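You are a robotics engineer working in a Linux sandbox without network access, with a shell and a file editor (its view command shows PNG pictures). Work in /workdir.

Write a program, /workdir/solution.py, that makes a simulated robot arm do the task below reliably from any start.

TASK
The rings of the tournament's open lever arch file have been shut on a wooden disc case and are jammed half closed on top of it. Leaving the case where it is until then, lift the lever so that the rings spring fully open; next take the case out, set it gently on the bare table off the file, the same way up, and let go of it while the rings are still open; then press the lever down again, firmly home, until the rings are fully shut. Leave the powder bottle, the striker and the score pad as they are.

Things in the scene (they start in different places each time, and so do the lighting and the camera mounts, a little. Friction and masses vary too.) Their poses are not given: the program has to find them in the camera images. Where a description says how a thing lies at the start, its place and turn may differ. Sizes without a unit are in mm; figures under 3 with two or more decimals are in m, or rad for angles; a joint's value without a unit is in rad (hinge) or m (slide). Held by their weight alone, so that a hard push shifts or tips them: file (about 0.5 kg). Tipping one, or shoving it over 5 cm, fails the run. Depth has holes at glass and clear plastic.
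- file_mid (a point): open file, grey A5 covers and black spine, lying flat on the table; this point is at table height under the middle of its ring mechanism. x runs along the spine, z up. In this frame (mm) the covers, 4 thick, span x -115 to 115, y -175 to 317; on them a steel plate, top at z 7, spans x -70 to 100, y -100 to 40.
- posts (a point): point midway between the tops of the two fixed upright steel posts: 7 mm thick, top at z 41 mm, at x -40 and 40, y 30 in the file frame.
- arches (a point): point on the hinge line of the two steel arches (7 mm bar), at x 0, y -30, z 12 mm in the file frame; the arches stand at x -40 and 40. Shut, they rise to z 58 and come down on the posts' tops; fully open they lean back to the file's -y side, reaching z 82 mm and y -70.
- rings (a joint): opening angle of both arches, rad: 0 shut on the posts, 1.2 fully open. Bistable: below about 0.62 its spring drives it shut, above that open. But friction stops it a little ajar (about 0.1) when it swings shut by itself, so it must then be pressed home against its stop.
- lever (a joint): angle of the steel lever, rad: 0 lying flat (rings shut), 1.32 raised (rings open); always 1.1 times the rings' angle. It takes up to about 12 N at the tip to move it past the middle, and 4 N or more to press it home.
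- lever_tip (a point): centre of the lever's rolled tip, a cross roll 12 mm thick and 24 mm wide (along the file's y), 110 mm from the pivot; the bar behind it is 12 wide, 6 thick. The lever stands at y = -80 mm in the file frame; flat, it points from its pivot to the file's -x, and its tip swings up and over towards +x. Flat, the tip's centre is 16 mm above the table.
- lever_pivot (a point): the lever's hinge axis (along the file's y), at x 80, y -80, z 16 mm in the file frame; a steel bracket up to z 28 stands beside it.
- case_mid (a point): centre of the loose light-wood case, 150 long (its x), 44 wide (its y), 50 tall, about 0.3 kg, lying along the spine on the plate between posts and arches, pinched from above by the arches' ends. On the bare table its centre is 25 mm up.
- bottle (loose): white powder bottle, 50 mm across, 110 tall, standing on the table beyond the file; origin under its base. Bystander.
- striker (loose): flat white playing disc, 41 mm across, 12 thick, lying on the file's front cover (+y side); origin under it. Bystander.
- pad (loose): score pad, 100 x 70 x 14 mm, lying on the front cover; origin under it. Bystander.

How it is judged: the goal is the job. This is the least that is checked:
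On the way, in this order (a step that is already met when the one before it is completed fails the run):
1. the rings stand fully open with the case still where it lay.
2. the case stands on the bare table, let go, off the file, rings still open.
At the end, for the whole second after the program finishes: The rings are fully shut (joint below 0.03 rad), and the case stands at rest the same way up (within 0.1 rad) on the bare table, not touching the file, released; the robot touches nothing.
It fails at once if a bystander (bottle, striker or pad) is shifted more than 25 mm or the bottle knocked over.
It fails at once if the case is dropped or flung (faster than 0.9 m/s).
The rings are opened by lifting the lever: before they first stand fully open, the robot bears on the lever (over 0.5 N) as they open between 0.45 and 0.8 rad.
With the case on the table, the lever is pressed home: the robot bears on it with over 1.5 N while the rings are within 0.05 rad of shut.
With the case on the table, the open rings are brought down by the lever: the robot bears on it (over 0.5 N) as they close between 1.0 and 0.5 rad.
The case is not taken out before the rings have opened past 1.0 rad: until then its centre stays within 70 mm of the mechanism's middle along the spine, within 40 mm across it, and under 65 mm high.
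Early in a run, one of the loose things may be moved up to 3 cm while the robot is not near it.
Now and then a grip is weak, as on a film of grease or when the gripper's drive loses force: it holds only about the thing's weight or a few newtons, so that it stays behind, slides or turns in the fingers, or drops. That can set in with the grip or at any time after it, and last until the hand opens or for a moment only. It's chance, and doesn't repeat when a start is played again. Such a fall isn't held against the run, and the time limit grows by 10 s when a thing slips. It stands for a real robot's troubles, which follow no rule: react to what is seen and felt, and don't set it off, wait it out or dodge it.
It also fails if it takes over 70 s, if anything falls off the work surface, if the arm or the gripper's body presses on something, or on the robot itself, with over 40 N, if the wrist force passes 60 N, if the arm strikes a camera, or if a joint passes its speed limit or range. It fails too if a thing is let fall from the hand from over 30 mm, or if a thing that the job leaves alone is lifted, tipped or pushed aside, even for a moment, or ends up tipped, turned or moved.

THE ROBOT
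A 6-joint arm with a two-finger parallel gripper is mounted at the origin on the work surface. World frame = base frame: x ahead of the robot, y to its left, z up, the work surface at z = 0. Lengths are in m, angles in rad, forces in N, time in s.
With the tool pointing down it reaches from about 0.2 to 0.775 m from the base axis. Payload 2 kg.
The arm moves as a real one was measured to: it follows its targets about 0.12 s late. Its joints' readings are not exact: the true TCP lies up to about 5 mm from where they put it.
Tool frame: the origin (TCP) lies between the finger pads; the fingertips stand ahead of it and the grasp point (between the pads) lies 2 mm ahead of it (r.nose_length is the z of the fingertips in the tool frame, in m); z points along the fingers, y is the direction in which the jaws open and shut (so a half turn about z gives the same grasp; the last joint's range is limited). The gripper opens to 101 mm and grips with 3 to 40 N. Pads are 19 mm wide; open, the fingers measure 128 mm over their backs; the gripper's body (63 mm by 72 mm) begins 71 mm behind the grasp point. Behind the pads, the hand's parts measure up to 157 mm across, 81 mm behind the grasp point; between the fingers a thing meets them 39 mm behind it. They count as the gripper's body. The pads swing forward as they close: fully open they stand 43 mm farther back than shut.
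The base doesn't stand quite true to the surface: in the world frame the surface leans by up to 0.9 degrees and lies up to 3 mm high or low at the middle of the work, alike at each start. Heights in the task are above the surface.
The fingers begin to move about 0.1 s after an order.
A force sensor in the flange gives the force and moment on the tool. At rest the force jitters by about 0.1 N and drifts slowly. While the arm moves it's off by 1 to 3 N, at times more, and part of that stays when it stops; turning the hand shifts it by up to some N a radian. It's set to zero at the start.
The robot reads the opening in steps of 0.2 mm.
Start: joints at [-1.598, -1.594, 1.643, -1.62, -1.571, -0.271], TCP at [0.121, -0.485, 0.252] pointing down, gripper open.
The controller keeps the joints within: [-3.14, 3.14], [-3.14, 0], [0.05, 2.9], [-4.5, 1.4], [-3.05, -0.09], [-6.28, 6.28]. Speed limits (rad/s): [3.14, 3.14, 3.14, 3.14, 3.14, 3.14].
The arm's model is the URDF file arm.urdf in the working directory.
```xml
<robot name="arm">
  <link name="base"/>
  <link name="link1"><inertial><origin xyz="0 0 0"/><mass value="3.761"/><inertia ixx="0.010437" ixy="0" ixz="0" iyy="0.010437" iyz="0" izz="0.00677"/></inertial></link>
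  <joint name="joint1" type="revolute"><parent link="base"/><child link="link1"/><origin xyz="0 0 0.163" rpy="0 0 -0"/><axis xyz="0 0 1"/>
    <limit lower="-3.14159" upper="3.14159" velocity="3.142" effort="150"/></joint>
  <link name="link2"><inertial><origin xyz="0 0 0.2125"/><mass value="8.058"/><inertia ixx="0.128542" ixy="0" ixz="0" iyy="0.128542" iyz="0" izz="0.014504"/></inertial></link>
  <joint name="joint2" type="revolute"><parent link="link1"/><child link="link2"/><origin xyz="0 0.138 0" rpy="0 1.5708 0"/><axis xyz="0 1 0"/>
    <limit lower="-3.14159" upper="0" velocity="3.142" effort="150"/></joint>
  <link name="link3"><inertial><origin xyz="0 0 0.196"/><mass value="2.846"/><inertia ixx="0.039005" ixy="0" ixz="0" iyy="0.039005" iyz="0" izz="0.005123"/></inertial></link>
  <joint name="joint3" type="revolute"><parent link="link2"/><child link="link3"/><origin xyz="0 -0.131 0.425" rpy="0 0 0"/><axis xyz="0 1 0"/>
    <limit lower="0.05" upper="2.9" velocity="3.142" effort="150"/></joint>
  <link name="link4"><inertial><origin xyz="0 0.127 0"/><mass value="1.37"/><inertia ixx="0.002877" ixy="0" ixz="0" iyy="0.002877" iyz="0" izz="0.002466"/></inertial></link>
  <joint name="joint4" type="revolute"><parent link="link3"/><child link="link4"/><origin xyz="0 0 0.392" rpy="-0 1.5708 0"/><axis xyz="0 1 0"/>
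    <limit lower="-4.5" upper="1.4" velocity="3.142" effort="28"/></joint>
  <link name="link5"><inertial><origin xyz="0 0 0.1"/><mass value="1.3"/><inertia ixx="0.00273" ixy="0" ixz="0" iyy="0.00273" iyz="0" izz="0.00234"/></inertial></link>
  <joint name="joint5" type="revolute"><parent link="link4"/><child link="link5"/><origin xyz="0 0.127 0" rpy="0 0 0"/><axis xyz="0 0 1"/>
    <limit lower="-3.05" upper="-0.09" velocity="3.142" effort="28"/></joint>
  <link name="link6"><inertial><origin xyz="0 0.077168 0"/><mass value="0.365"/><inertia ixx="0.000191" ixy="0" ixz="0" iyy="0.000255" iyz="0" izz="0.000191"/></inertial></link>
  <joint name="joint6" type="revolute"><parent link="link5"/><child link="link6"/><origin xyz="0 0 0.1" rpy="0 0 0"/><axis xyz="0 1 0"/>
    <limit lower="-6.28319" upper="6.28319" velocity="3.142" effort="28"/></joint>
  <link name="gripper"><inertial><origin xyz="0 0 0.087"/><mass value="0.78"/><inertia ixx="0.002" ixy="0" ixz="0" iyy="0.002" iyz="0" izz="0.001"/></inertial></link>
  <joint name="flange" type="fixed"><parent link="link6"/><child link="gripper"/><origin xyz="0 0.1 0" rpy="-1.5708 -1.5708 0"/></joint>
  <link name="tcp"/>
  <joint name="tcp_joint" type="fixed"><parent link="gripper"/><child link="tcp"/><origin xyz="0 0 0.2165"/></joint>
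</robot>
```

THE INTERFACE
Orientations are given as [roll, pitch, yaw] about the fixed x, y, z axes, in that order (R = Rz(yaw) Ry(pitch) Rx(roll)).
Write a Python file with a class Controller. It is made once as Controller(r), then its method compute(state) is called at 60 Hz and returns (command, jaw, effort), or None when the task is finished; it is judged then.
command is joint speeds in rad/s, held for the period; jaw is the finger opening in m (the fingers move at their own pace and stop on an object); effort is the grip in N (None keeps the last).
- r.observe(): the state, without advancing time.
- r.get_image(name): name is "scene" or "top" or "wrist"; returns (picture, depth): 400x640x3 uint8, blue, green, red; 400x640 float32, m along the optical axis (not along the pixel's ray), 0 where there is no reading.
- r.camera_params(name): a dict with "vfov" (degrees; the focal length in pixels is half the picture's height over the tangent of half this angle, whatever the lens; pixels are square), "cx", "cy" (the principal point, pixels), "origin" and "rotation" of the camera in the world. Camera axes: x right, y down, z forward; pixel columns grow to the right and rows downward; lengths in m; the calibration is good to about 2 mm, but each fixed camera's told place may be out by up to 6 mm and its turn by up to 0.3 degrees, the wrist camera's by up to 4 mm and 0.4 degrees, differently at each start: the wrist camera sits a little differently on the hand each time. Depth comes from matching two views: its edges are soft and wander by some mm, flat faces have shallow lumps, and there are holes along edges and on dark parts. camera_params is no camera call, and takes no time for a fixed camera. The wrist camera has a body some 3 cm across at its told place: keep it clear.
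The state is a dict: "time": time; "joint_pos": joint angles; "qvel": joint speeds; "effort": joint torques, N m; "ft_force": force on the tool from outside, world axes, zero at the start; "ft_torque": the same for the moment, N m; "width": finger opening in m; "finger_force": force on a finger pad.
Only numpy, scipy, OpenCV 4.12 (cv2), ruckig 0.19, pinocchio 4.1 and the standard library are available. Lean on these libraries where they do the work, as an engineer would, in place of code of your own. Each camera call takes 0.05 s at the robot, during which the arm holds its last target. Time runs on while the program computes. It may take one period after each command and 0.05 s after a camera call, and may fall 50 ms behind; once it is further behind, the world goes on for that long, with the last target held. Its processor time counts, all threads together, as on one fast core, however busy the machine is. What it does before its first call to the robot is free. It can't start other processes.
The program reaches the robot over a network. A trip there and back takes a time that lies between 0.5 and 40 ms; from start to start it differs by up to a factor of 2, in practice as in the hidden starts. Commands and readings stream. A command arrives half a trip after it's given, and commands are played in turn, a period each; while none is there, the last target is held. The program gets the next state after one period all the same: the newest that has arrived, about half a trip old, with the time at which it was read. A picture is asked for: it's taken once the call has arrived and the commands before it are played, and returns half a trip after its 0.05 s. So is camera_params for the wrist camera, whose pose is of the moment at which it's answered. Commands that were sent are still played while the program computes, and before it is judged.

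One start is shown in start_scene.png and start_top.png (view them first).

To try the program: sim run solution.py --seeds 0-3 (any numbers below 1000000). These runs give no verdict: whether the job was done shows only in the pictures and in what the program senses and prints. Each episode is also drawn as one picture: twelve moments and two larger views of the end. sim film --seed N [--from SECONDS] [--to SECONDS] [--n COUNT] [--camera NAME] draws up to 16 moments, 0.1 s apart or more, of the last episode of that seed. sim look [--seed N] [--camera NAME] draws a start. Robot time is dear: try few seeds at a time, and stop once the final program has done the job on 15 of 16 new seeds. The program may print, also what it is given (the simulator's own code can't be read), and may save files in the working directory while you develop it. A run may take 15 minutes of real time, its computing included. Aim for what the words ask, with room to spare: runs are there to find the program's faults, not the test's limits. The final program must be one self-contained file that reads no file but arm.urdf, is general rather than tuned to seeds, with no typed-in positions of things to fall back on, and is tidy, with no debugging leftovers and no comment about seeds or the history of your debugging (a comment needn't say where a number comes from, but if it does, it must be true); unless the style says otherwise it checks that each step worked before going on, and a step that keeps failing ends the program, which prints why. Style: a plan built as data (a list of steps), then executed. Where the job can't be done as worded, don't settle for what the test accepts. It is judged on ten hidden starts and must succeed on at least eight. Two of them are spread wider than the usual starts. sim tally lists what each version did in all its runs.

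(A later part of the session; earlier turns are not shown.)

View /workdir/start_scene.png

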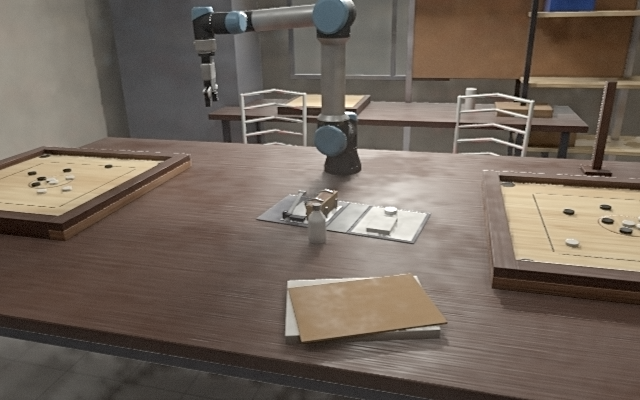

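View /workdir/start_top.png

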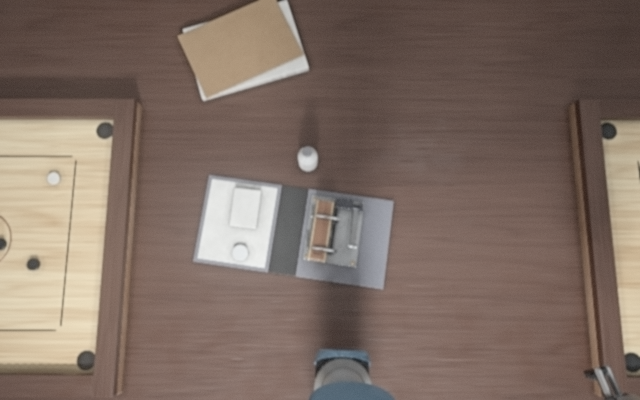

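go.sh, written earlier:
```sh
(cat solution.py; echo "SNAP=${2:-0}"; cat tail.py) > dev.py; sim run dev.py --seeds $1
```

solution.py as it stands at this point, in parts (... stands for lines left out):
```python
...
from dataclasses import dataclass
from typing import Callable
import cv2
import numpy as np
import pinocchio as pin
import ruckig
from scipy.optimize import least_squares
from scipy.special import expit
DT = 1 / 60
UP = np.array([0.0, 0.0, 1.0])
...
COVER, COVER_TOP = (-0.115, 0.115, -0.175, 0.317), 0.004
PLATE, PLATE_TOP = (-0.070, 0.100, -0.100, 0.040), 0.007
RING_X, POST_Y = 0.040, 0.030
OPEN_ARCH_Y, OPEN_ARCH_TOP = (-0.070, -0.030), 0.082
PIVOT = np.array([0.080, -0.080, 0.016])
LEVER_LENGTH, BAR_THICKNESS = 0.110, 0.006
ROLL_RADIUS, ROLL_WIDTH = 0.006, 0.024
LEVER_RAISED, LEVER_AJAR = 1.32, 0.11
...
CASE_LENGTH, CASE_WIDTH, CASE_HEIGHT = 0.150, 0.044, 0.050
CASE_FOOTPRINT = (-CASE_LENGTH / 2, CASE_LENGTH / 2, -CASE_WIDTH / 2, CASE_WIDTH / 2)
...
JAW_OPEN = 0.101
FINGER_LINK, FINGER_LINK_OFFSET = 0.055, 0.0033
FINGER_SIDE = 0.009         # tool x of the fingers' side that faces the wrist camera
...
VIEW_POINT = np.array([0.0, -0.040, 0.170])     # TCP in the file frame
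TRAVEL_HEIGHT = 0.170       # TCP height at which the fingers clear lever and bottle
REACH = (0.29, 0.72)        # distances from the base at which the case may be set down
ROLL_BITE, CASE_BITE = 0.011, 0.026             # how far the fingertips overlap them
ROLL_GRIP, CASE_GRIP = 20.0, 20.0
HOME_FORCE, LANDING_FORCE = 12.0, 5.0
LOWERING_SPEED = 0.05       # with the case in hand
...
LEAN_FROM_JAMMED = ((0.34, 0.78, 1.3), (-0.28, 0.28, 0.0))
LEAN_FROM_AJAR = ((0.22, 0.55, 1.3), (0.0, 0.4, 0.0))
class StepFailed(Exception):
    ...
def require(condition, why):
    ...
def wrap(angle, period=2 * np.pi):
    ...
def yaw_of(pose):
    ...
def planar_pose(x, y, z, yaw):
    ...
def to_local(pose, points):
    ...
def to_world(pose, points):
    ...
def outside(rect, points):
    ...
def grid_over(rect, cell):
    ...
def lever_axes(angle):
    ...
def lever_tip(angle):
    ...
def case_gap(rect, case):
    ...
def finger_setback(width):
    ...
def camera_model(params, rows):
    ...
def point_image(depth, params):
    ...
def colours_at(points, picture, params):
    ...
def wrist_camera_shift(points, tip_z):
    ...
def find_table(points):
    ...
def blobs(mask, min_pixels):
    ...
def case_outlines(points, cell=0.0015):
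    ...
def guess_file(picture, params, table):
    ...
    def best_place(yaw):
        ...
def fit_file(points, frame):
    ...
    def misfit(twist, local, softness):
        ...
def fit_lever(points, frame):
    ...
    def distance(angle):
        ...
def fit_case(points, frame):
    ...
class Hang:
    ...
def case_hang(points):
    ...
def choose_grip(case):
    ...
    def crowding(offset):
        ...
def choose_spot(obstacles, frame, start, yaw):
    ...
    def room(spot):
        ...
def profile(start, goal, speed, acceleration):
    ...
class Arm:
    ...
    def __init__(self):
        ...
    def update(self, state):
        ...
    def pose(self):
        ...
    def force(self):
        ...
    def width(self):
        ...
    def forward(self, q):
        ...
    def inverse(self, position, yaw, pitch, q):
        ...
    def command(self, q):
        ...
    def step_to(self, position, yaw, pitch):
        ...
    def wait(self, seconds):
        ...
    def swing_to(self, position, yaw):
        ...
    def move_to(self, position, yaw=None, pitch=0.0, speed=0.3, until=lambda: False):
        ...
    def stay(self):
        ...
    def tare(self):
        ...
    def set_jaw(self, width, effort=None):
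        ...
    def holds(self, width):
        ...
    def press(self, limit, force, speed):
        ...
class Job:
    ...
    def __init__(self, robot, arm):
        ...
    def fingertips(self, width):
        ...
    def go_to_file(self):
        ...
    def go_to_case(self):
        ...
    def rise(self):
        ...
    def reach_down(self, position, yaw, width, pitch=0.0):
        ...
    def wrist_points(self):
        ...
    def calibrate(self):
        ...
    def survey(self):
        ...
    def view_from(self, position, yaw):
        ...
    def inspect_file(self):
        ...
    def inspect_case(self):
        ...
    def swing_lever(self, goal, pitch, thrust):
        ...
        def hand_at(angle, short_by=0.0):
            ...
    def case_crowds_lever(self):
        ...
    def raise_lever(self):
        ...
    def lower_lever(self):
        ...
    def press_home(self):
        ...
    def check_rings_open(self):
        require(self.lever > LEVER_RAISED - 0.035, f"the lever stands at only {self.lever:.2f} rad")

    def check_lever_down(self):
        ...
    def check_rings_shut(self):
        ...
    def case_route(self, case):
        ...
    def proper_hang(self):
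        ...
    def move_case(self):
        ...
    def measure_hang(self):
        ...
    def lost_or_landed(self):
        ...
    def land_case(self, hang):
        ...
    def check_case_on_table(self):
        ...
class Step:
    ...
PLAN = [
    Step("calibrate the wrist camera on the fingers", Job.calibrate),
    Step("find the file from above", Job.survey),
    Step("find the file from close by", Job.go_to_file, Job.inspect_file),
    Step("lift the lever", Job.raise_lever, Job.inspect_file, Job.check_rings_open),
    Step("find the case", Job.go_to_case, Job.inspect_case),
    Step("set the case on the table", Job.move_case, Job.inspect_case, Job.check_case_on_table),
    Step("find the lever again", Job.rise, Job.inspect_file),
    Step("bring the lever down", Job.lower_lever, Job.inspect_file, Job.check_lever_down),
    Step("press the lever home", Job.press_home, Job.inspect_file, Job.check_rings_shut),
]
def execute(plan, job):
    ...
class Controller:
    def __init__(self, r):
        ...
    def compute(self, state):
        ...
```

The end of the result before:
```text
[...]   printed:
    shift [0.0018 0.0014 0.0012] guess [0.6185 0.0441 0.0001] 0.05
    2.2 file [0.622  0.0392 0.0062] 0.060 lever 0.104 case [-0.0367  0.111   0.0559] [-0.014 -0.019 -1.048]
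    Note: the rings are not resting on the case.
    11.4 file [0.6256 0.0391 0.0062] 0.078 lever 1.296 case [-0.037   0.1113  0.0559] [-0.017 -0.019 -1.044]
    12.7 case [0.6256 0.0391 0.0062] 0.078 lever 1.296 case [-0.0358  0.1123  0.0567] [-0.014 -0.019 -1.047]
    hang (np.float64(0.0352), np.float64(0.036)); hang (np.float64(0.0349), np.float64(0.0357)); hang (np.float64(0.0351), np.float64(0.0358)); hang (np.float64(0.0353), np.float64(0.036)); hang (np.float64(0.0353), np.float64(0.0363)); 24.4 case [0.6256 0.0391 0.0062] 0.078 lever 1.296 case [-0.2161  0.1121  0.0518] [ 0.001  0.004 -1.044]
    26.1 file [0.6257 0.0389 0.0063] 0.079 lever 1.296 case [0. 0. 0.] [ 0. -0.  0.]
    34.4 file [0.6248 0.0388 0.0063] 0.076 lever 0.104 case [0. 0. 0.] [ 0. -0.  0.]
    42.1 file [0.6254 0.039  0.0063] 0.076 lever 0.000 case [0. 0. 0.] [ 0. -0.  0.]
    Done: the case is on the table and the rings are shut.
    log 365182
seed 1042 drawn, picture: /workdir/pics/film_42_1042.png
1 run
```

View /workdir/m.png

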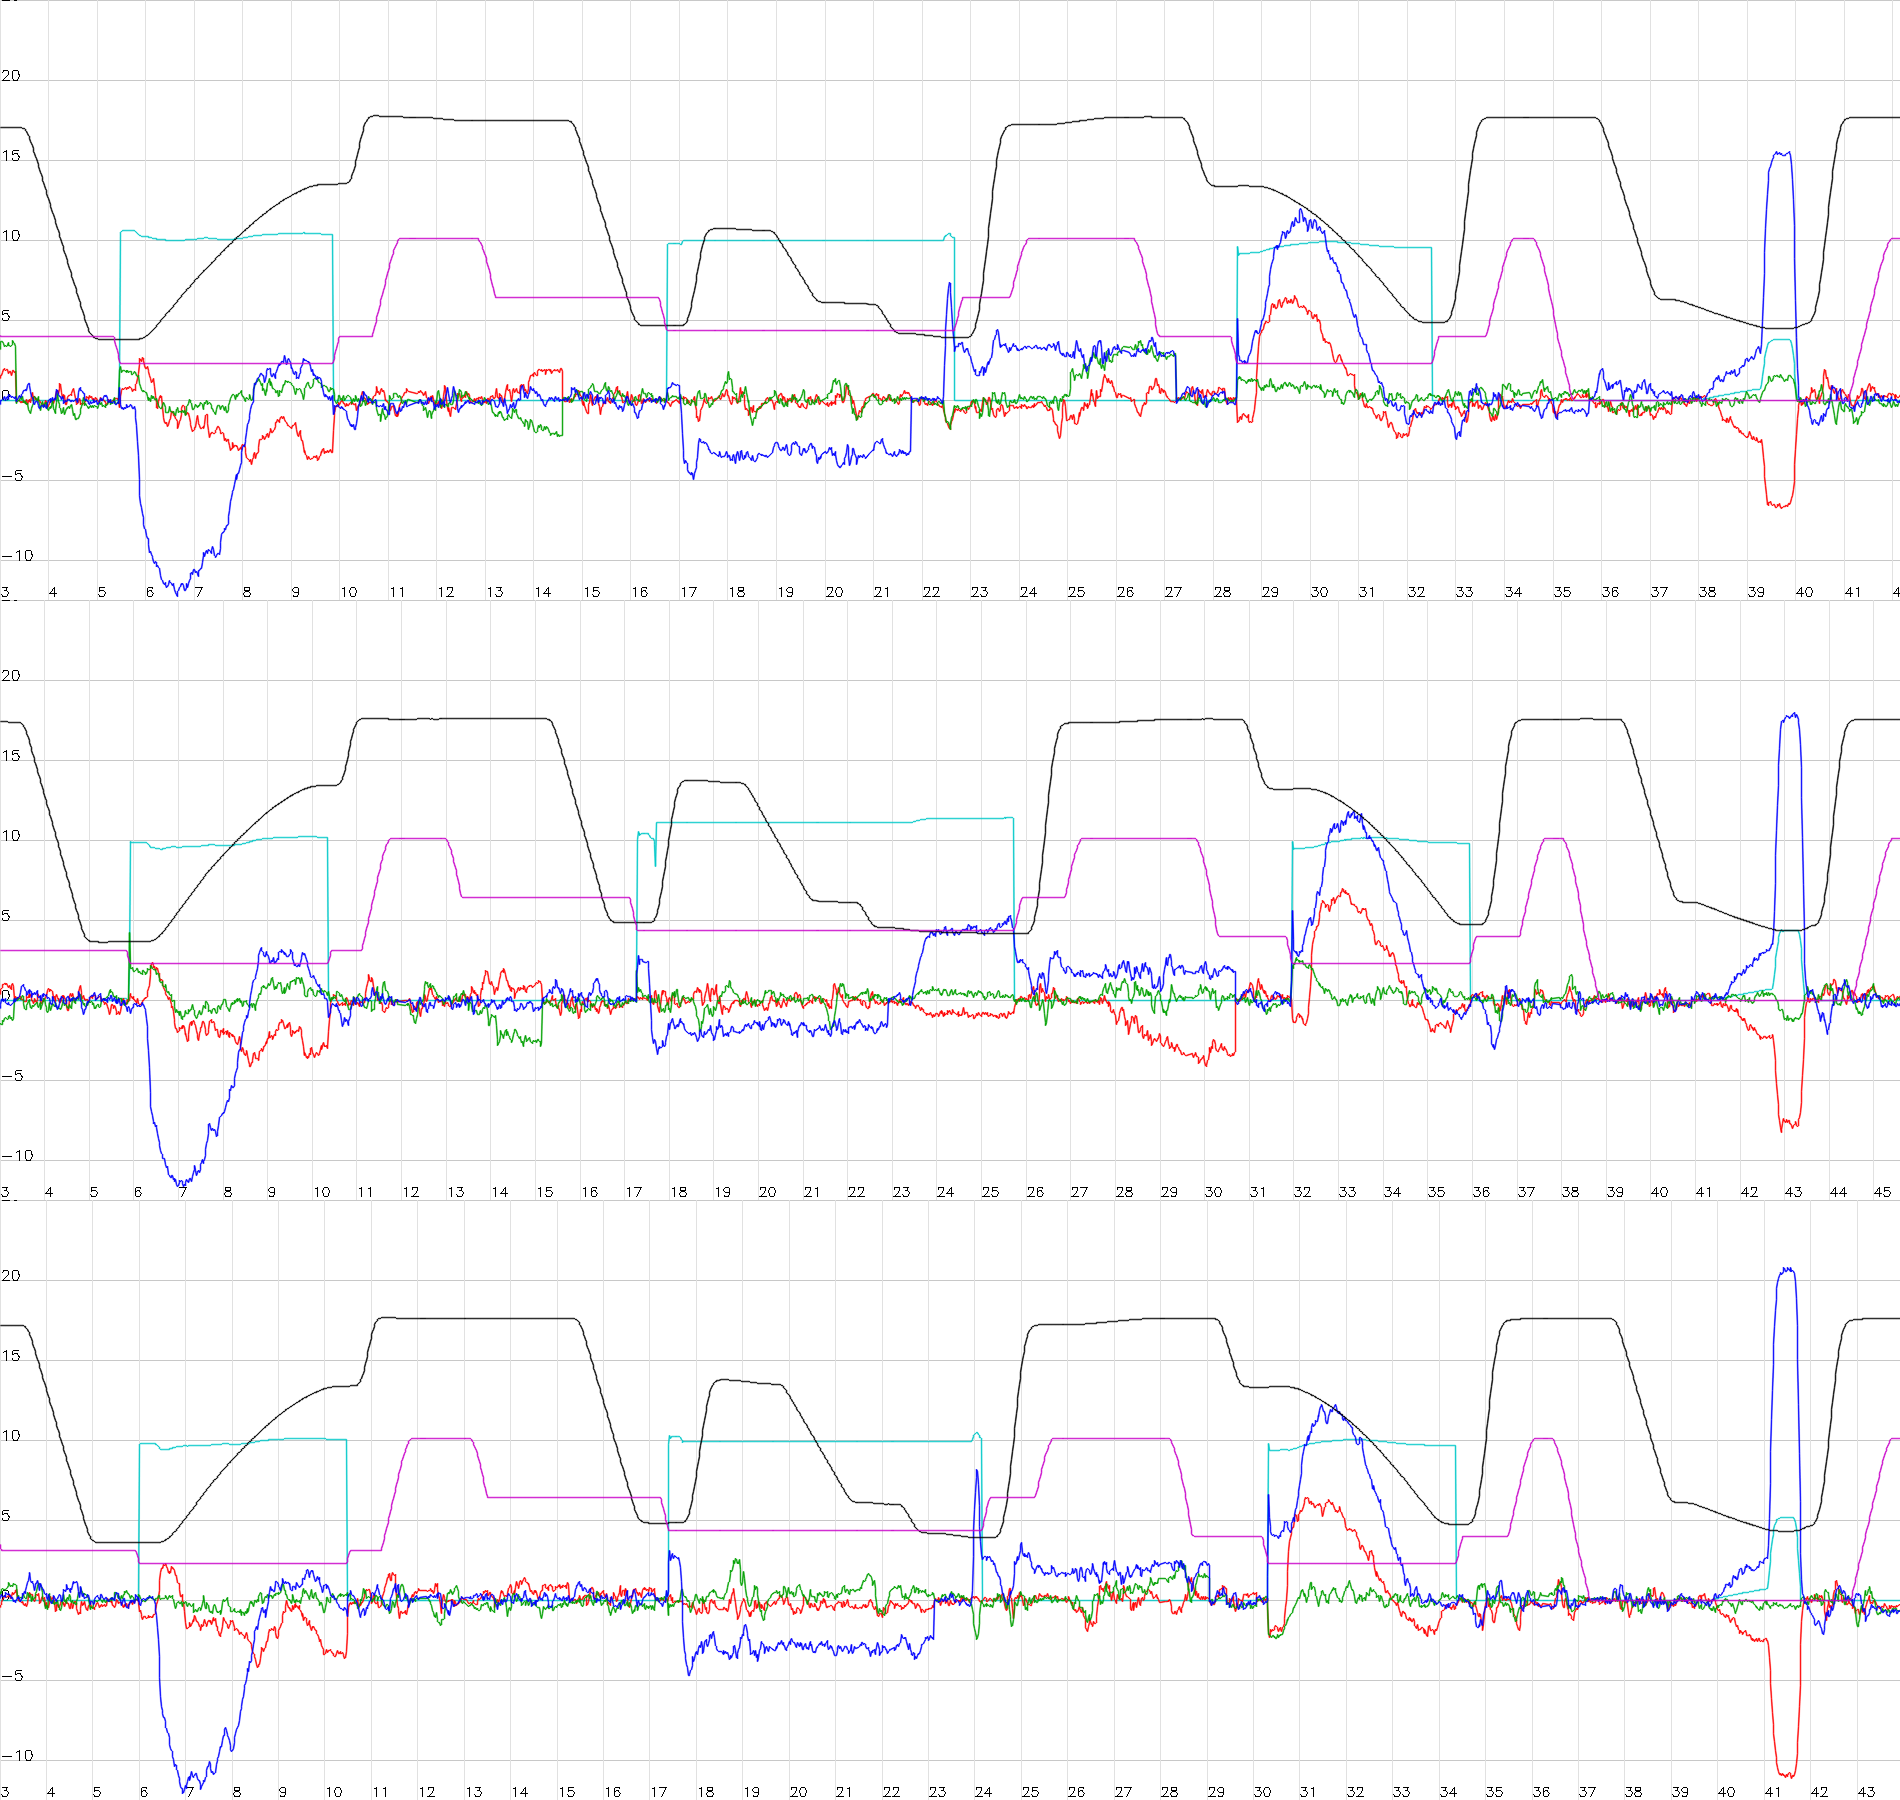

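```bash
cd /workdir; sed -i 's/self.lever > LEVER_RAISED - 0.035/self.lever > LEVER_RAISED - 0.018/' solution.py; sed -i "s/print('hang'.*;return h/return h/" tail.py; for s in 1057 1035; do sh go.sh $s; done; awk 'length>120' solution.py; cat solution.py | sed -n '1,60p;440,760p'
```

```text
seed 1057: ran (40.74 s, 0.57 s of it while the program computed)
  peaks (forces smoothed over 0.04 s; joint_speed as a share of its limit): {'wrist_N': 22.07, 'joint_speed': 0.41}
  printed:
    shift [ 0.001  -0.0008 -0.0017] guess [ 0.547  -0.0674  0.0064] -0.742
    2.1 file [ 0.5489 -0.0673  0.0045] -0.739 lever 0.368 case [-0.0021  0.001   0.0576] [ 0.002 -0.001  0.004]
    10.5 file [ 0.5491 -0.0683  0.0045] -0.735 lever 1.320 case [-0.0026  0.0019  0.0575] [-0.002  0.001  0.   ]
    11.3 case [ 0.5491 -0.0683  0.0045] -0.735 lever 1.320 case [-0.0022  0.0027  0.0577] [ 0.002 -0.001  0.003]
    22.1 case [ 0.5491 -0.0683  0.0045] -0.735 lever 1.320 case [-0.2352  0.0025  0.0506] [ 0.     0.001 -0.002]
    23.4 file [ 0.5494 -0.0684  0.0045] -0.733 lever 1.316 case [0. 0. 0.] [ 0. -0.  0.]
    31.7 file [ 0.5496 -0.0686  0.0045] -0.733 lever 0.104 case [0. 0. 0.] [ 0. -0.  0.]
    39.3 file [ 0.5491 -0.0681  0.0045] -0.733 lever 0.000 case [0. 0. 0.] [ 0. -0.  0.]
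    Done: the case is on the table and the rings are shut.
    log 348302
seed 1057 drawn, picture: /workdir/pics/film_43_1057.png
1 run
seed 1035: ran (41.42 s, 0.56 s of it while the program computed)
  peaks (forces smoothed over 0.04 s; joint_speed as a share of its limit): {'wrist_N': 17.78, 'joint_speed': 0.41}
  printed:
    shift [ 0.      0.0016 -0.0009] guess [0.589  0.1577 0.0057] 0.5
    2.4 file [0.5865 0.1582 0.005 ] 0.517 lever 0.364 case [0.0034 0.0006 0.0574] [0.001 0.002 0.021]
    10.8 file [0.5875 0.1586 0.005 ] 0.523 lever 1.320 case [0.003  0.0013 0.0573] [0.005 0.001 0.015]
    11.7 case [0.5875 0.1586 0.005 ] 0.523 lever 1.320 case [0.0028 0.0018 0.0575] [-0.002 -0.001  0.015]
    22.6 case [0.5875 0.1586 0.005 ] 0.523 lever 1.320 case [-0.2346  0.0022  0.0511] [-0.003  0.     0.013]
    24.1 file [0.5877 0.1586 0.005 ] 0.523 lever 1.320 case [0. 0. 0.] [ 0. -0.  0.]
    32.4 file [0.5879 0.1586 0.005 ] 0.522 lever 0.100 case [0. 0. 0.] [ 0. -0.  0.]
    40.0 file [0.5878 0.1585 0.005 ] 0.524 lever -0.004 case [0. 0. 0.] [ 0. -0.  0.]
    Done: the case is on the table and the rings are shut.
    log 368467
seed 1035 drawn, picture: /workdir/pics/film_44_1035.png
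1 run
"""Free a wooden case from the rings of a lever arch file, then shut the rings.

PLAN, at the end of this file, lists the steps. Each acts, looks at the result and
checks it. Actions and looks are generators that yield one command per period.
Units are m, rad, N and s.
"""
from dataclasses import dataclass
from typing import Callable

import cv2
import numpy as np
import pinocchio as pin
import ruckig
from scipy.optimize import least_squares
from scipy.special import expit

DT = 1 / 60
UP = np.array([0.0, 0.0, 1.0])

# The file, in its own frame. Rectangles are (x min, x max, y min, y max).
COVER, COVER_TOP = (-0.115, 0.115, -0.175, 0.317), 0.004
PLATE, PLATE_TOP = (-0.070, 0.100, -0.100, 0.040), 0.007
RING_X, POST_Y = 0.040, 0.030
OPEN_ARCH_Y, OPEN_ARCH_TOP = (-0.070, -0.030), 0.082
PIVOT = np.array([0.080, -0.080, 0.016])
LEVER_LENGTH, BAR_THICKNESS = 0.110, 0.006
ROLL_RADIUS, ROLL_WIDTH = 0.006, 0.024
LEVER_RAISED, LEVER_AJAR = 1.32, 0.11

# The case, in its own frame.
CASE_LENGTH, CASE_WIDTH, CASE_HEIGHT = 0.150, 0.044, 0.050
CASE_FOOTPRINT = (-CASE_LENGTH / 2, CASE_LENGTH / 2, -CASE_WIDTH / 2, CASE_WIDTH / 2)

# The hand.
JAW_OPEN = 0.101
FINGER_LINK, FINGER_LINK_OFFSET = 0.055, 0.0033
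FINGER_SIDE = 0.009         # tool x of the fingers' side that faces the wrist camera

# How the job is done.
VIEW_POINT = np.array([0.0, -0.040, 0.170])     # TCP in the file frame
TRAVEL_HEIGHT = 0.170       # TCP height at which the fingers clear lever and bottle
REACH = (0.29, 0.72)        # distances from the base at which the case may be set down
ROLL_BITE, CASE_BITE = 0.011, 0.026             # how far the fingertips overlap them
ROLL_GRIP, CASE_GRIP = 20.0, 20.0
HOME_FORCE, LANDING_FORCE = 12.0, 5.0
LOWERING_SPEED = 0.05       # with the case in hand
# The hand's pitch as it lifts the lever, as (lever angles, pitches).
LEAN_FROM_JAMMED = ((0.34, 0.78, 1.3), (-0.28, 0.28, 0.0))
LEAN_FROM_AJAR = ((0.22, 0.55, 1.3), (0.0, 0.4, 0.0))


class StepFailed(Exception):
    """An attempt at a step did not work; the message says why."""


def require(condition, why):
    if not condition:
        raise StepFailed(why)


        self.force_zero = np.mean(readings, axis=0)

    def set_jaw(self, width, effort=None):
        """Move the fingers and wait until they have arrived or stopped on something."""
        self.jaw, self.effort = width, effort or self.effort
        widths = []
        for command in self.wait(1.8):
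            widths.append(self.width)
            if abs(self.width - width) < 0.001 or (len(widths) > 24 and np.ptp(widths[-8:]) < 0.0003):
                return
            yield command

    def holds(self, width):
        return abs(self.width - width) < 0.005

    def press(self, limit, force, speed):
        """Creep towards `limit`, slowing as the upward load builds. True if it reaches `force` on the way."""
        while (distance := np.linalg.norm(limit - self.position)) > speed * DT:
            share = self.force[2] / force
            if share >= 1:
                return True
            stride = speed * DT * np.clip(1 - share, 0.2, 1.0)
            yield self.step_to(self.position + (limit - self.position) * stride / distance, self.yaw, self.pitch)
        return False


# ----------------------------------------------------------------- the job

class Job:
    """The actions, looks and checks of the plan, and what has been seen so far."""

    def __init__(self, robot, arm):
        self.robot, self.arm = robot, arm
        self.camera_shift = np.zeros(3)
        self.file = None        # the file frame in the world
        self.lever = None       # the lever's angle
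        self.case = None        # the case's top face in the world
        self.clutter = None     # world points of what stands on the table

    def fingertips(self, width):
        return self.robot.nose_length - finger_setback(width)

    # Getting about

    def go_to_file(self):
        yield from self.arm.swing_to(to_world(self.file, VIEW_POINT), yaw_of(self.file))

    def go_to_case(self):
        """Hover over the case or, if it has not been seen yet, over the middle of the covers."""
        x, y = (0.0, np.mean(COVER[2:])) if self.case is None else to_local(self.file, self.case.translation)[:2]
        yield from self.arm.move_to(to_world(self.file, [x, y, TRAVEL_HEIGHT]))

    def rise(self):
        x, y, z = to_local(self.file, self.arm.position)
        if z < TRAVEL_HEIGHT - 0.01:
            yield from self.arm.move_to(to_world(self.file, [x, y, TRAVEL_HEIGHT]))

    def reach_down(self, position, yaw, width, pitch=0.0):
        """Bring the fingers, `width` apart, down to `position` from above; stop if they meet anything."""
        arm = self.arm
        yield from self.rise()
        arm.jaw = width
        yield from arm.move_to([*position[:2], arm.position[2]], yaw, pitch)
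        yield from arm.set_jaw(width)
        yield from arm.tare()
        blocked = yield from arm.move_to(position, yaw, pitch, speed=0.1, until=lambda: arm.force[2] > 7)
        require(not blocked, "the fingers met something on the way down")
        yield from arm.tare()

    # Looking

    def wrist_points(self):
        _, depth = self.robot.get_image("wrist")
        return point_image(depth, self.robot.camera_params("wrist")) + self.arm.pose.rotation @ self.camera_shift

    def calibrate(self):
        yield from self.arm.set_jaw(JAW_OPEN)
        shift = wrist_camera_shift(to_local(self.arm.pose, self.wrist_points()), self.fingertips(JAW_OPEN))
        require(np.linalg.norm(shift) < 0.012, "the fingers are not seen where they should be")
        self.camera_shift = shift

    def survey(self):
        yield from self.arm.wait(DT)
        picture, depth = self.robot.get_image("top")
        params = self.robot.camera_params("top")
        points = point_image(depth, params)
        table = find_table(points)
        self.file = guess_file(picture, params, table)
        height = to_local(table, points)[..., 2]
        raised = ((height > 0.012) & (height < 0.2)).astype(np.uint8)
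        self.clutter = points[cv2.morphologyEx(raised, cv2.MORPH_OPEN, np.ones((5, 5), np.uint8)) > 0][::5]

    def view_from(self, position, yaw):
        yield from self.rise()
        self.arm.jaw = JAW_OPEN
        yield from self.arm.move_to(position, yaw)
        yield from self.arm.set_jaw(JAW_OPEN)
        yield from self.arm.wait(0.2)
        return self.wrist_points()

    def inspect_file(self):
        points = yield from self.view_from(to_world(self.file, VIEW_POINT), yaw_of(self.file))
        self.file = fit_file(points, self.file)
        self.lever = fit_lever(points, self.file)
        self.case = fit_case(points, self.file)

    def inspect_case(self):
        """Look for the case below the hand, from higher up if need be."""
        x, y, _ = to_local(self.file, self.arm.position)
        for height in (TRAVEL_HEIGHT, TRAVEL_HEIGHT + 0.1):
            points = yield from self.view_from(to_world(self.file, [x, y, height]), self.arm.yaw)
            self.case = fit_case(points, self.file)
            if self.case is not None:
                return
        raise StepFailed("the case is not seen")

    # Working the lever

    def swing_lever(self, goal, pitch, thrust):
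        """Pinch the roll by its ends, so that it can turn between the pads, and lead it round the pivot.

        `pitch` of the hand and `thrust` towards the pivot are functions of the lever's angle. The path
        gives way to any other force along the lever or sideways, so that the file is not dragged.
        """
        arm, frame = self.arm, self.file
        crowded = self.case_crowds_lever()
        loose = ROLL_WIDTH + (0.007 if crowded else 0.016)
        roll_to_tcp = [-0.005 if crowded else 0.0, 0.0, self.fingertips(ROLL_WIDTH) - ROLL_BITE]
        give = np.zeros(3)

        def hand_at(angle, short_by=0.0):
            lean = pin.rpy.rpyToMatrix(0.0, float(pitch(angle)), 0.0)
            return to_world(frame, lever_tip(angle) + give + lean @ roll_to_tcp - [short_by, 0.0, 0.0])

        yield from self.reach_down(hand_at(self.lever, 0.012 if crowded else 0.0), yaw_of(frame), loose,
                                   pitch(self.lever))
        if crowded:
            yield from arm.move_to(hand_at(self.lever), pitch=arm.pitch, speed=0.03)
        yield from arm.set_jaw(0.0, ROLL_GRIP)
        for angle, in profile([self.lever], [goal], [0.35], [1.0]):
            force = frame.rotation.T @ arm.force
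            if not arm.holds(ROLL_WIDTH) or np.linalg.norm(force) > 28 or np.linalg.norm(give) > 0.008:
                break
            outward, _ = lever_axes(angle)
            give += 0.0005 * DT * (outward * (force @ outward - thrust(angle)) + [0.0, force[1], 0.0])
            yield arm.step_to(hand_at(angle), arm.yaw, pitch(angle))
        yield from arm.wait(0.1)
        yield from arm.set_jaw(loose)

    def case_crowds_lever(self):
        """Whether the case is so near the roll that the fingers must come in sideways and pinch with their edges."""
        finger_room = (-0.045, 0.0, PIVOT[1], PIVOT[1] + 0.037)
        return (self.case is not None and lever_tip(self.lever)[2] - ROLL_BITE < PLATE_TOP + CASE_HEIGHT
                and case_gap(finger_room, self.file.inverse() * self.case) < 0)

    def raise_lever(self):
        """While the spring resists, the hand turns ahead of the lever: the pads' twist eases the pull on the file."""
        lean = LEAN_FROM_JAMMED
        if self.lever < LEVER_AJAR + 0.1:
            print("Note: the rings are not resting on the case.")
            lean = LEAN_FROM_AJAR
        yield from self.swing_lever(LEVER_RAISED + 0.02, pitch=lambda angle: np.interp(angle, *lean),
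                                    thrust=lambda angle: 0.0)

    def lower_lever(self):
        """While the lever is steep, a thrust along it presses the file to the table so that it does not slide."""
        yield from self.swing_lever(LEVER_AJAR + 0.08, pitch=lambda angle: 0.0,
                                    thrust=lambda angle: np.interp(angle, [0.7, 1.2], [0.0, 6.0]))

    def press_home(self):
        """Push the roll down against the lever's stop with the tips of the shut fingers."""
        arm = self.arm
        on_roll = UP * (ROLL_RADIUS + self.fingertips(0.0))
        above, beyond = (to_world(self.file, lever_tip(angle) + on_roll) for angle in (self.lever + 0.05, -0.06))
        yield from self.reach_down(above, yaw_of(self.file), 0.0)
        pressed = yield from arm.press(beyond, HOME_FORCE, 0.011)
        yield from arm.wait(0.4)
        yield from arm.move_to(arm.position + 0.004 * UP, speed=0.02)
        require(pressed, "the lever's stop was not felt")

    def check_rings_open(self):
        require(self.lever > LEVER_RAISED - 0.018, f"the lever stands at only {self.lever:.2f} rad")

    def check_lever_down(self):
        require(self.lever < LEVER_AJAR + 0.15, f"the lever is still up at {self.lever:.2f} rad")

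    def check_rings_shut(self):
        require(self.lever < 0.022, f"the lever is still ajar by {self.lever:.3f} rad")

    # Moving the case

    def case_route(self, case):
        """The TCP's place for the grip, and its waypoints to just above the table, all in the file frame.

        The case goes up until it and the fingers clear the arches, out along the spine, and on close to the table.
        """
        x, y, _ = case.translation
        grip = to_world(case, [choose_grip(case), 0.0, self.fingertips(CASE_WIDTH) - CASE_BITE])
        out_x = min(x, -(RING_X + CASE_LENGTH / 2 + 0.02))
        obstacles = to_local(self.file, self.clutter)
        obstacles = obstacles[outside(COVER, obstacles) > 0.02]
        spot = choose_spot(obstacles, self.file, np.array([out_x, y]), yaw_of(case))
        behind_arch = case_gap((-RING_X, np.inf, -np.inf, OPEN_ARCH_Y[1] + 0.003), case) < 0
        high = OPEN_ARCH_TOP + 0.01 + (self.proper_hang + 0.005 if behind_arch else self.fingertips(CASE_WIDTH))
        low = 0.023 + self.proper_hang
        places = [[x, y, high], [out_x, y, high]] if x > out_x else []
        places += [[out_x, y, low], [*spot, low]]
        return grip, np.array(places) + [grip[0] - x, grip[1] - y, 0.0]

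    @property
    def proper_hang(self):
        """How far the case's underside is below the TCP if it has not slipped."""
        return self.fingertips(CASE_WIDTH) - CASE_BITE + CASE_HEIGHT

    def move_case(self):
        """Carry the case off the file. If it slips on the way, set it down where it is, for a new grip."""
        arm = self.arm
        case = self.file.inverse() * self.case
        grip, route = self.case_route(case)
        loose = CASE_WIDTH + 0.02
        yield from self.reach_down(to_world(self.file, grip), yaw_of(self.case), loose,
                                   pitch=pin.rpy.matrixToRpy(case.rotation)[1])
        yield from arm.set_jaw(0.0, CASE_GRIP)
        hang = first_hang = self.measure_hang()
        for point in to_world(self.file, route):
            speed = LOWERING_SPEED if point[2] < arm.position[2] - 0.01 else 0.2
            stopped = yield from arm.move_to(point, speed=speed,
                                             until=lambda: self.lost_or_landed() or np.linalg.norm(arm.force) > 12)
            yield from arm.wait(0.12)
            hang = self.measure_hang()
            if stopped or hang.lowest - first_hang.lowest > 0.007:
                print("The case slipped or caught on something.")
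                break
        if arm.holds(CASE_WIDTH):
            yield from self.land_case(hang)
        yield from arm.set_jaw(loose)

    def measure_hang(self):
        """If the case is not seen, it may hang anywhere from properly to by the fingertips."""
        return (case_hang(to_local(self.arm.pose, self.wrist_points()))
                or Hang(self.proper_hang, self.proper_hang + CASE_BITE))

    def lost_or_landed(self):
        return not self.arm.holds(CASE_WIDTH) or self.arm.force[2] > 6

    def land_case(self, hang):
        """Lower the case until it is felt to stand or, if it slides in the fingers, until it must be down."""
        arm = self.arm
        x, y, z = to_local(self.file, arm.position)
        over_file = case_gap(COVER, planar_pose(x, y, 0.0, arm.yaw - yaw_of(self.file))) < 0
        near = min(z, hang.lowest + (PLATE_TOP if over_file else 0.0) + 0.003)
        stopped = yield from arm.move_to(to_world(self.file, [x, y, near]), speed=LOWERING_SPEED,
                                         until=self.lost_or_landed)
        if not stopped:
            yield from arm.tare()
            down = min(near, hang.middle) - 0.005
            yield from arm.press(to_world(self.file, [x, y, down]), LANDING_FORCE, max(0.004, (near - down) / 3))
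            yield from arm.stay()

    def check_case_on_table(self):
        case = self.file.inverse() * self.case
        require(case_gap(COVER, case) > 0.01, "the case is not clear of the file")
        require(-0.003 < case.translation[2] - CASE_HEIGHT < 0.007 and case.rotation[2, 2] > np.cos(0.06),
                "the case does not stand upright on the table")


@dataclass(frozen=True)
class Step:
    name: str
    action: Callable
    look: Callable = lambda job: ()
    check: Callable = lambda job: None
    tries: int = 4


PLAN = [
    Step("calibrate the wrist camera on the fingers", Job.calibrate),
    Step("find the file from above", Job.survey),
    Step("find the file from close by", Job.go_to_file, Job.inspect_file),
    Step("lift the lever", Job.raise_lever, Job.inspect_file, Job.check_rings_open),
    Step("find the case", Job.go_to_case, Job.inspect_case),
    Step("set the case on the table", Job.move_case, Job.inspect_case, Job.check_case_on_table),
    Step("find the lever again", Job.rise, Job.inspect_file),
    Step("bring the lever down", Job.lower_lever, Job.inspect_file, Job.check_lever_down),
    Step("press the lever home", Job.press_home, Job.inspect_file, Job.check_rings_shut),
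]


def execute(plan, job):
    """Run the steps in turn. A failed step is tried again, always from a fresh look."""
    for step in plan:
        seen = True
        for attempt in range(1, step.tries + 1):
            try:
                if not seen:
                    yield from step.look(job)
                seen = False
                yield from step.action(job)
                yield from step.look(job)
                seen = True
                step.check(job)
                break
            except StepFailed as why:
                print(f"Try {attempt} to {step.name} failed: {why}.")
        else:
            print(f"Giving up: could not {step.name}.")
            return
    print("Done: the case is on the table and the rings are shut.")


class Controller:
    def __init__(self, r):
        cv2.setNumThreads(1)
        self.arm = Arm()
        self.commands = execute(PLAN, Job(r, self.arm))

    def compute(self, state):
        self.arm.update(state)
        command = next(self.commands, None)
        return None if command is None else (command, self.arm.jaw, self.arm.effort)
```

```bash
cd /workdir; sim run solution.py --seeds 300-307 | tee f1.txt | grep -v drawn
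```

```text
seed 300: ran (41.08 s, 0.56 s of it while the program computed)
  peaks (forces smoothed over 0.04 s; joint_speed as a share of its limit): {'wrist_N': 20.35, 'joint_speed': 0.41}
  printed:
    Done: the case is on the table and the rings are shut.
seed 301: ran (40.79 s, 0.54 s of it while the program computed)
  peaks (forces smoothed over 0.04 s; joint_speed as a share of its limit): {'wrist_N': 20.8, 'joint_speed': 0.41}
  printed:
    Done: the case is on the table and the rings are shut.
seed 302: ran (41.62 s, 0.57 s of it while the program computed)
  peaks (forces smoothed over 0.04 s; joint_speed as a share of its limit): {'wrist_N': 20.51, 'joint_speed': 0.41}
  printed:
    Done: the case is on the table and the rings are shut.
seed 303: ran (41.48 s, 0.57 s of it while the program computed)
  peaks (forces smoothed over 0.04 s; joint_speed as a share of its limit): {'wrist_N': 19.01, 'joint_speed': 0.41}
  printed:
    Done: the case is on the table and the rings are shut.
seed 304: ran (41.3 s, 0.57 s of it while the program computed)
  peaks (forces smoothed over 0.04 s; joint_speed as a share of its limit): {'wrist_N': 21.56, 'joint_speed': 0.41}
  printed:
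    Done: the case is on the table and the rings are shut.
seed 305: ran (41.53 s, 0.57 s of it while the program computed)
  peaks (forces smoothed over 0.04 s; joint_speed as a share of its limit): {'wrist_N': 18.05, 'joint_speed': 0.41}
  printed:
    Done: the case is on the table and the rings are shut.
seed 306: ran (40.76 s, 0.59 s of it while the program computed)
  peaks (forces smoothed over 0.04 s; joint_speed as a share of its limit): {'wrist_N': 18.76, 'joint_speed': 0.41}
  printed:
    Done: the case is on the table and the rings are shut.
seed 307: ran (40.79 s, 0.57 s of it while the program computed)
  peaks (forces smoothed over 0.04 s; joint_speed as a share of its limit): {'wrist_N': 19.79, 'joint_speed': 0.41}
  printed:
    Done: the case is on the table and the rings are shut.
8 run
```

```bash
cd /workdir; sim run solution.py --seeds 308-315 | tee f2.txt | grep -v drawn; python3 -c "
import cv2,numpy as np,re
fs=re.findall(r'picture: (\S+)',open('f1.txt').read()+open('f2.txt').read());print(len(fs))
im=[cv2.resize(cv2.imread(f)[675:],(640,240),interpolation=cv2.INTER_AREA) for f in fs]
im+=[im[0]*0]*(18-len(im))
cv2.imwrite('m.png',np.vstack([np.hstack(im[i:i+3]) for i in range(0,18,3)]))"; sim tally
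```

View /workdir/m.png

```text
seed 308: ran (41.03 s, 0.57 s of it while the program computed)
  peaks (forces smoothed over 0.04 s; joint_speed as a share of its limit): {'wrist_N': 18.32, 'joint_speed': 0.41}
  printed:
    Done: the case is on the table and the rings are shut.
seed 309: ran (43.18 s, 0.54 s of it while the program computed)
  peaks (forces smoothed over 0.04 s; joint_speed as a share of its limit): {'wrist_N': 20.65, 'joint_speed': 0.42}
  printed:
    Note: the rings are not resting on the case.
    Done: the case is on the table and the rings are shut.
seed 310: ran (45.56 s, 0.55 s of it while the program computed)
  peaks (forces smoothed over 0.04 s; joint_speed as a share of its limit): {'wrist_N': 25.1, 'joint_speed': 0.41}
  printed:
    Note: the rings are not resting on the case.
    Done: the case is on the table and the rings are shut.
seed 311: ran (40.38 s, 0.57 s of it while the program computed)
  peaks (forces smoothed over 0.04 s; joint_speed as a share of its limit): {'wrist_N': 23.85, 'joint_speed': 0.41}
  printed:
    Done: the case is on the table and the rings are shut.
seed 312: ran (40.37 s, 0.6 s of it while the program computed)
  peaks (forces smoothed over 0.04 s; joint_speed as a share of its limit): {'wrist_N': 22.42, 'joint_speed': 0.41}
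  printed:
    Done: the case is on the table and the rings are shut.
seed 313: ran (41.03 s, 0.58 s of it while the program computed)
  peaks (forces smoothed over 0.04 s; joint_speed as a share of its limit): {'wrist_N': 22.5, 'joint_speed': 0.41}
  printed:
    Done: the case is on the table and the rings are shut.
seed 314: ran (41.23 s, 0.57 s of it while the program computed)
  peaks (forces smoothed over 0.04 s; joint_speed as a share of its limit): {'wrist_N': 20.72, 'joint_speed': 0.41}
  printed:
    Done: the case is on the table and the rings are shut.
seed 315: ran (47.58 s, 0.59 s of it while the program computed)
  peaks (forces smoothed over 0.04 s; joint_speed as a share of its limit): {'wrist_N': 20.06, 'joint_speed': 0.41}
  printed:
    Note: the rings are not resting on the case.
    Try 1 to lift the lever failed: the lever stands at only 1.30 rad.
    Done: the case is on the table and the rings are shut.
8 run
16
versions 1-6: 11 runs
version 7, dev.py: 2 runs, on seeds 2-3; peak wrist force 23 N, highest fall 0 mm, largest shift of a thing to be left alone 1 mm
version 8, dev.py: 6 runs, on seeds 4-9; peak wrist force 27 N, highest fall 0 mm, largest shift of a thing to be left alone 2 mm
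version 9, dev.py: 1 runs, on seeds 10; peak wrist force 24 N, highest fall 0 mm, largest shift of a thing to be left alone 1 mm
version 10, dev.py: 1 runs, on seeds 11; peak wrist force 36 N, highest fall 34 mm, largest shift of a thing to be left alone 1 mm
version 11, dev.py: 1 runs, on seeds 12; peak wrist force 27 N, highest fall 40 mm, largest shift of a thing to be left alone 1 mm
version 12, dev.py: 1 runs, on seeds 13; peak wrist force 20 N, highest fall 32 mm, largest shift of a thing to be left alone 1 mm
version 13, solution.py: 4 runs, on seeds 100-103; peak wrist force 23 N, highest fall 0 mm, largest shift of a thing to be left alone 2 mm
version 14, solution.py: 8 runs, on seeds 200-207; peak wrist force 24 N, highest fall 0 mm, largest shift of a thing to be left alone 1 mm
version 15, dev.py: 4 runs, on seeds 1011,1017,1022,1053; peak wrist force 2 N, highest fall 0 mm, largest shift of a thing to be left alone 0 mm
version 16, dev.py: 3 runs, on seeds 1017,1042,1053; peak wrist force 23 N, highest fall 0 mm, largest shift of a thing to be left alone 2 mm
version 17, dev.py: 2 runs, on seeds 1035,1057; peak wrist force 22 N, highest fall 0 mm, largest shift of a thing to be left alone 1 mm
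version 18, solution.py as it stands: 16 runs, on seeds 300-315; peak wrist force 25 N, highest fall 0 mm, largest shift of a thing to be left alone 3 mm
```

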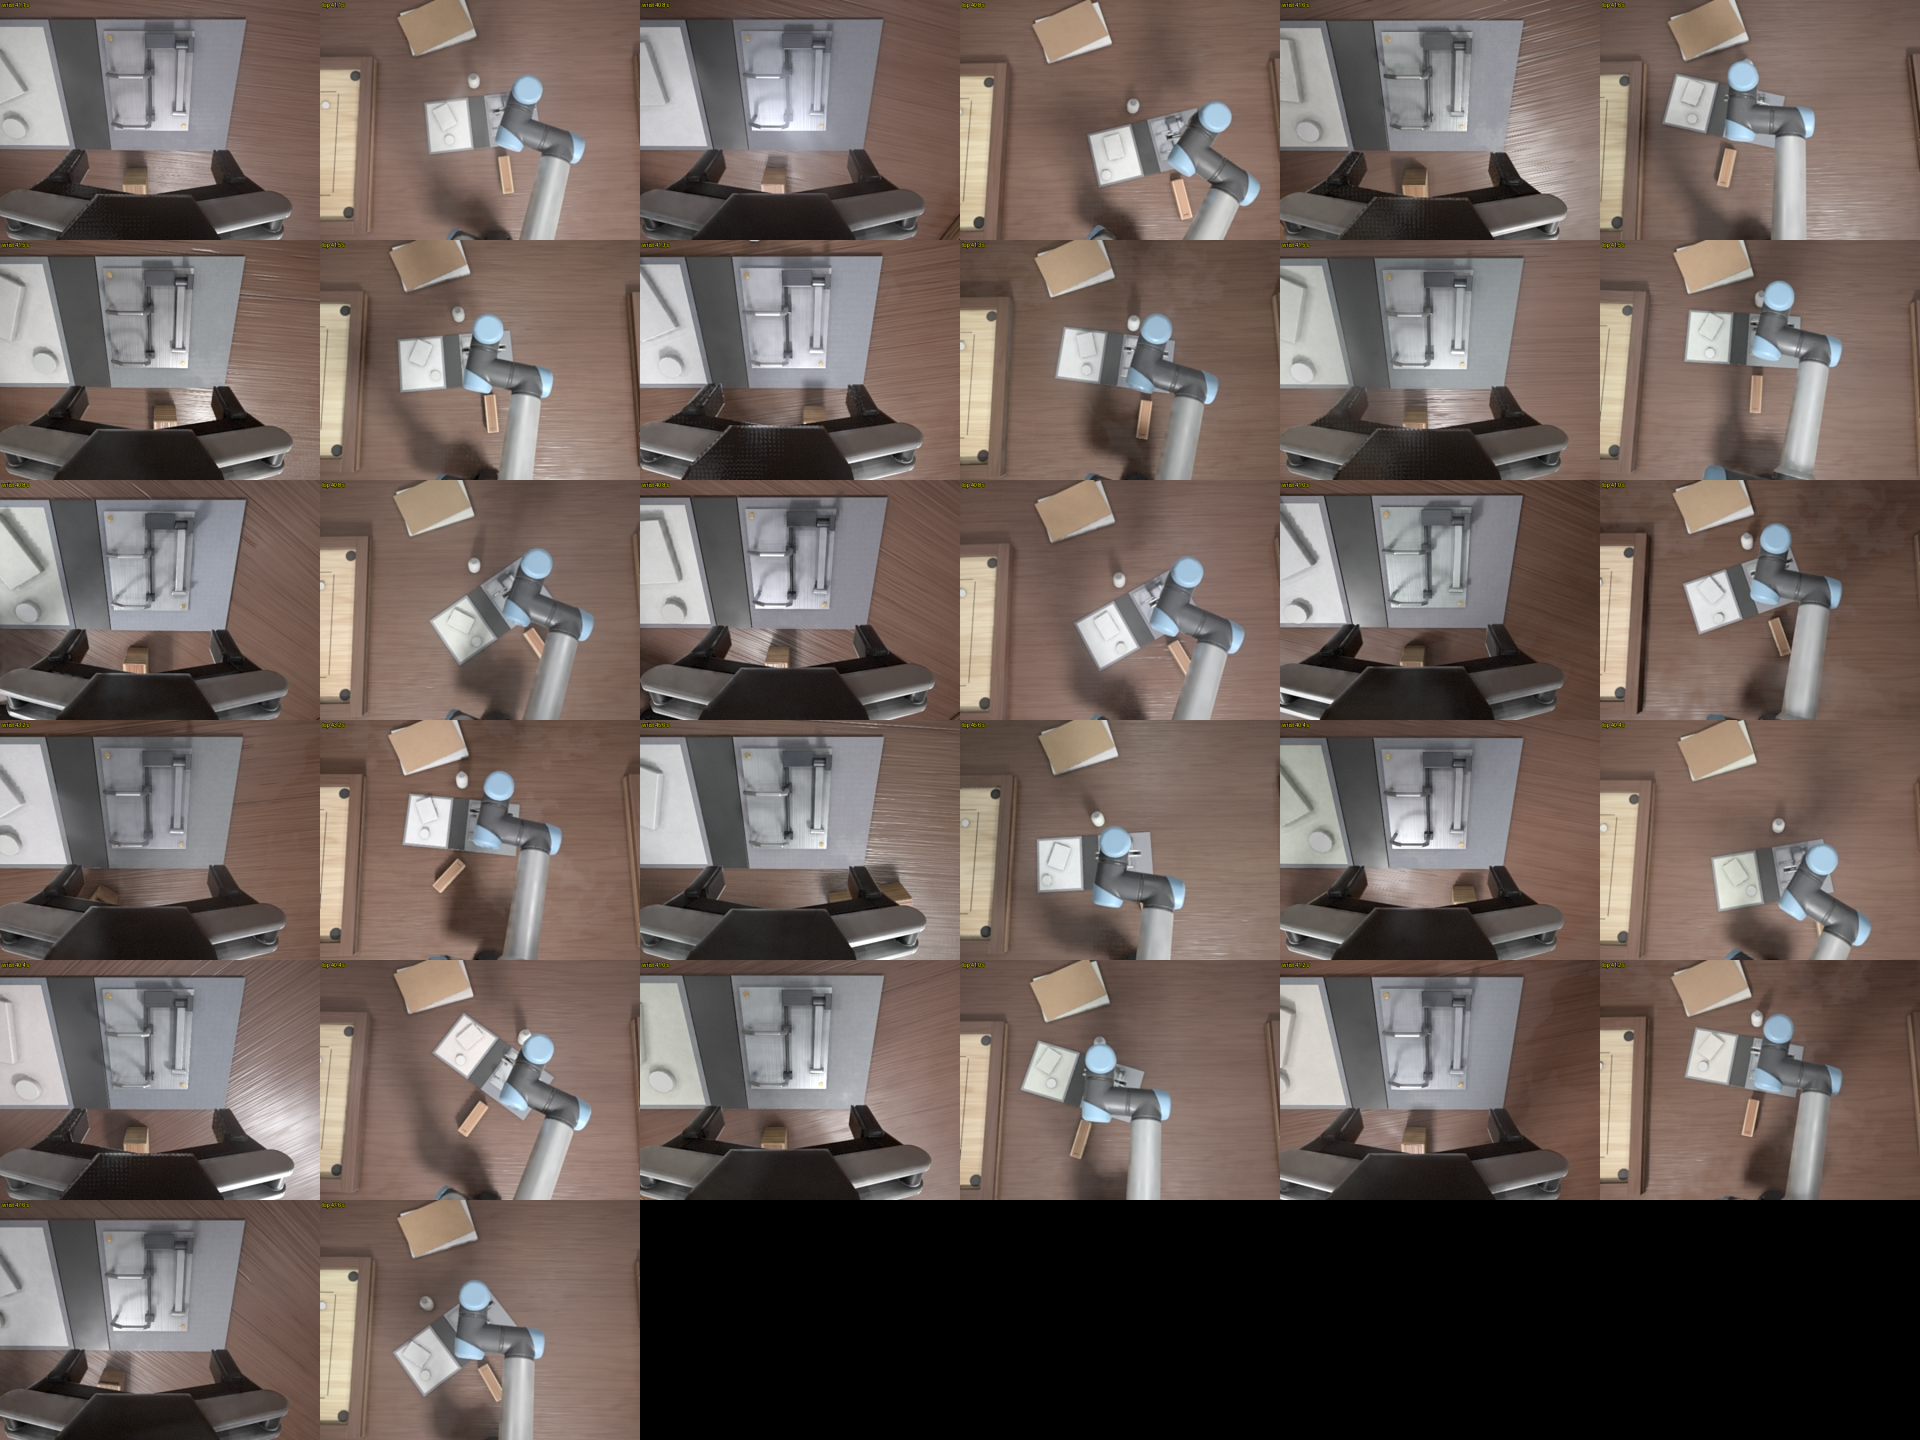

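```bash
cd /workdir; for s in 309 310 315; do sim look --seed $s --camera top; done | cut -d' ' -f2 > l.txt; python3 -c "
import cv2,numpy as np
cv2.imwrite('pics/odd.png',cv2.resize(np.hstack([cv2.imread(f)[80:340,150:450] for f in open('l.txt').read().split()]),None,fx=2,fy=2))"
mkdir -p dev; mv an*.py cap.py dbg.py dev.py fault.py g.py go.sh lift.py off.py pl.py probe*.py tail.py f1.txt f2.txt l.txt m.png p.png data dev/; ls; sim tally | tail -1
```

View /workdir/pics/odd.png

```text
arm.urdf
dev
pics
solution.py
start_scene.png
start_top.png
version 18, solution.py as it stands: 16 runs, on seeds 300-315; peak wrist force 25 N, highest fall 0 mm, largest shift of a thing to be left alone 3 mm
```

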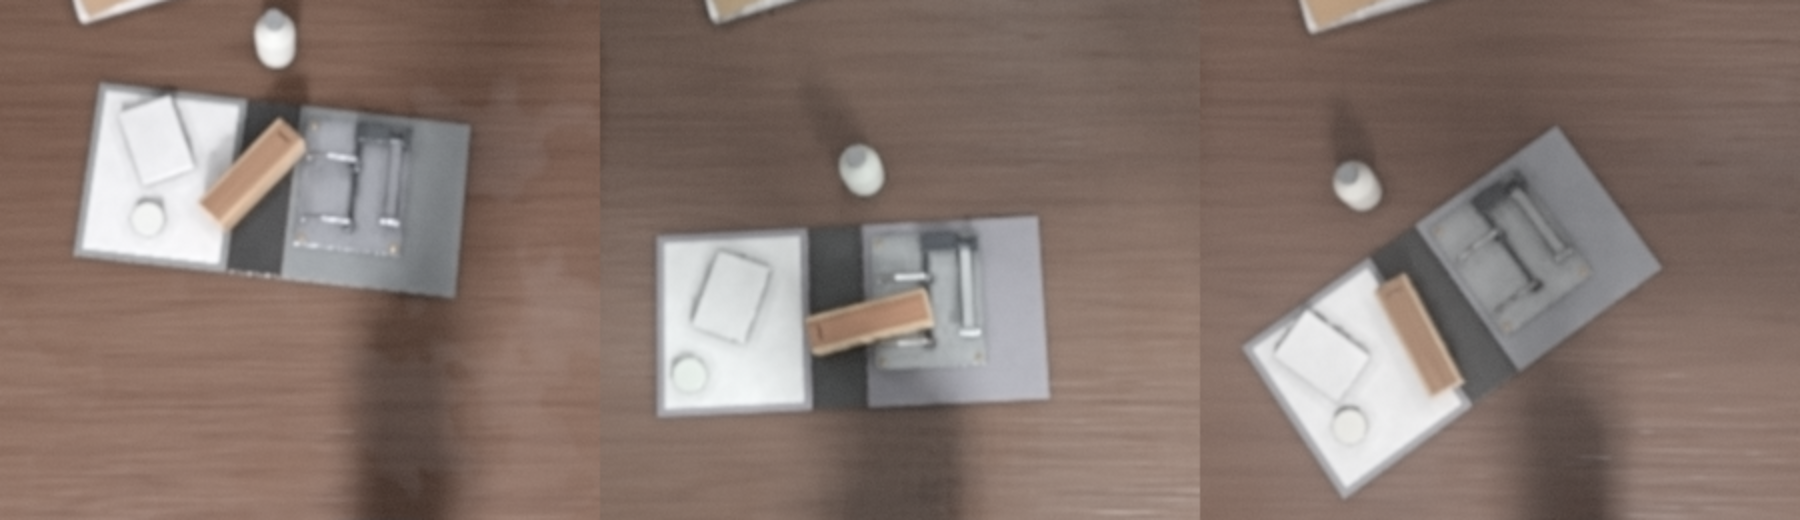

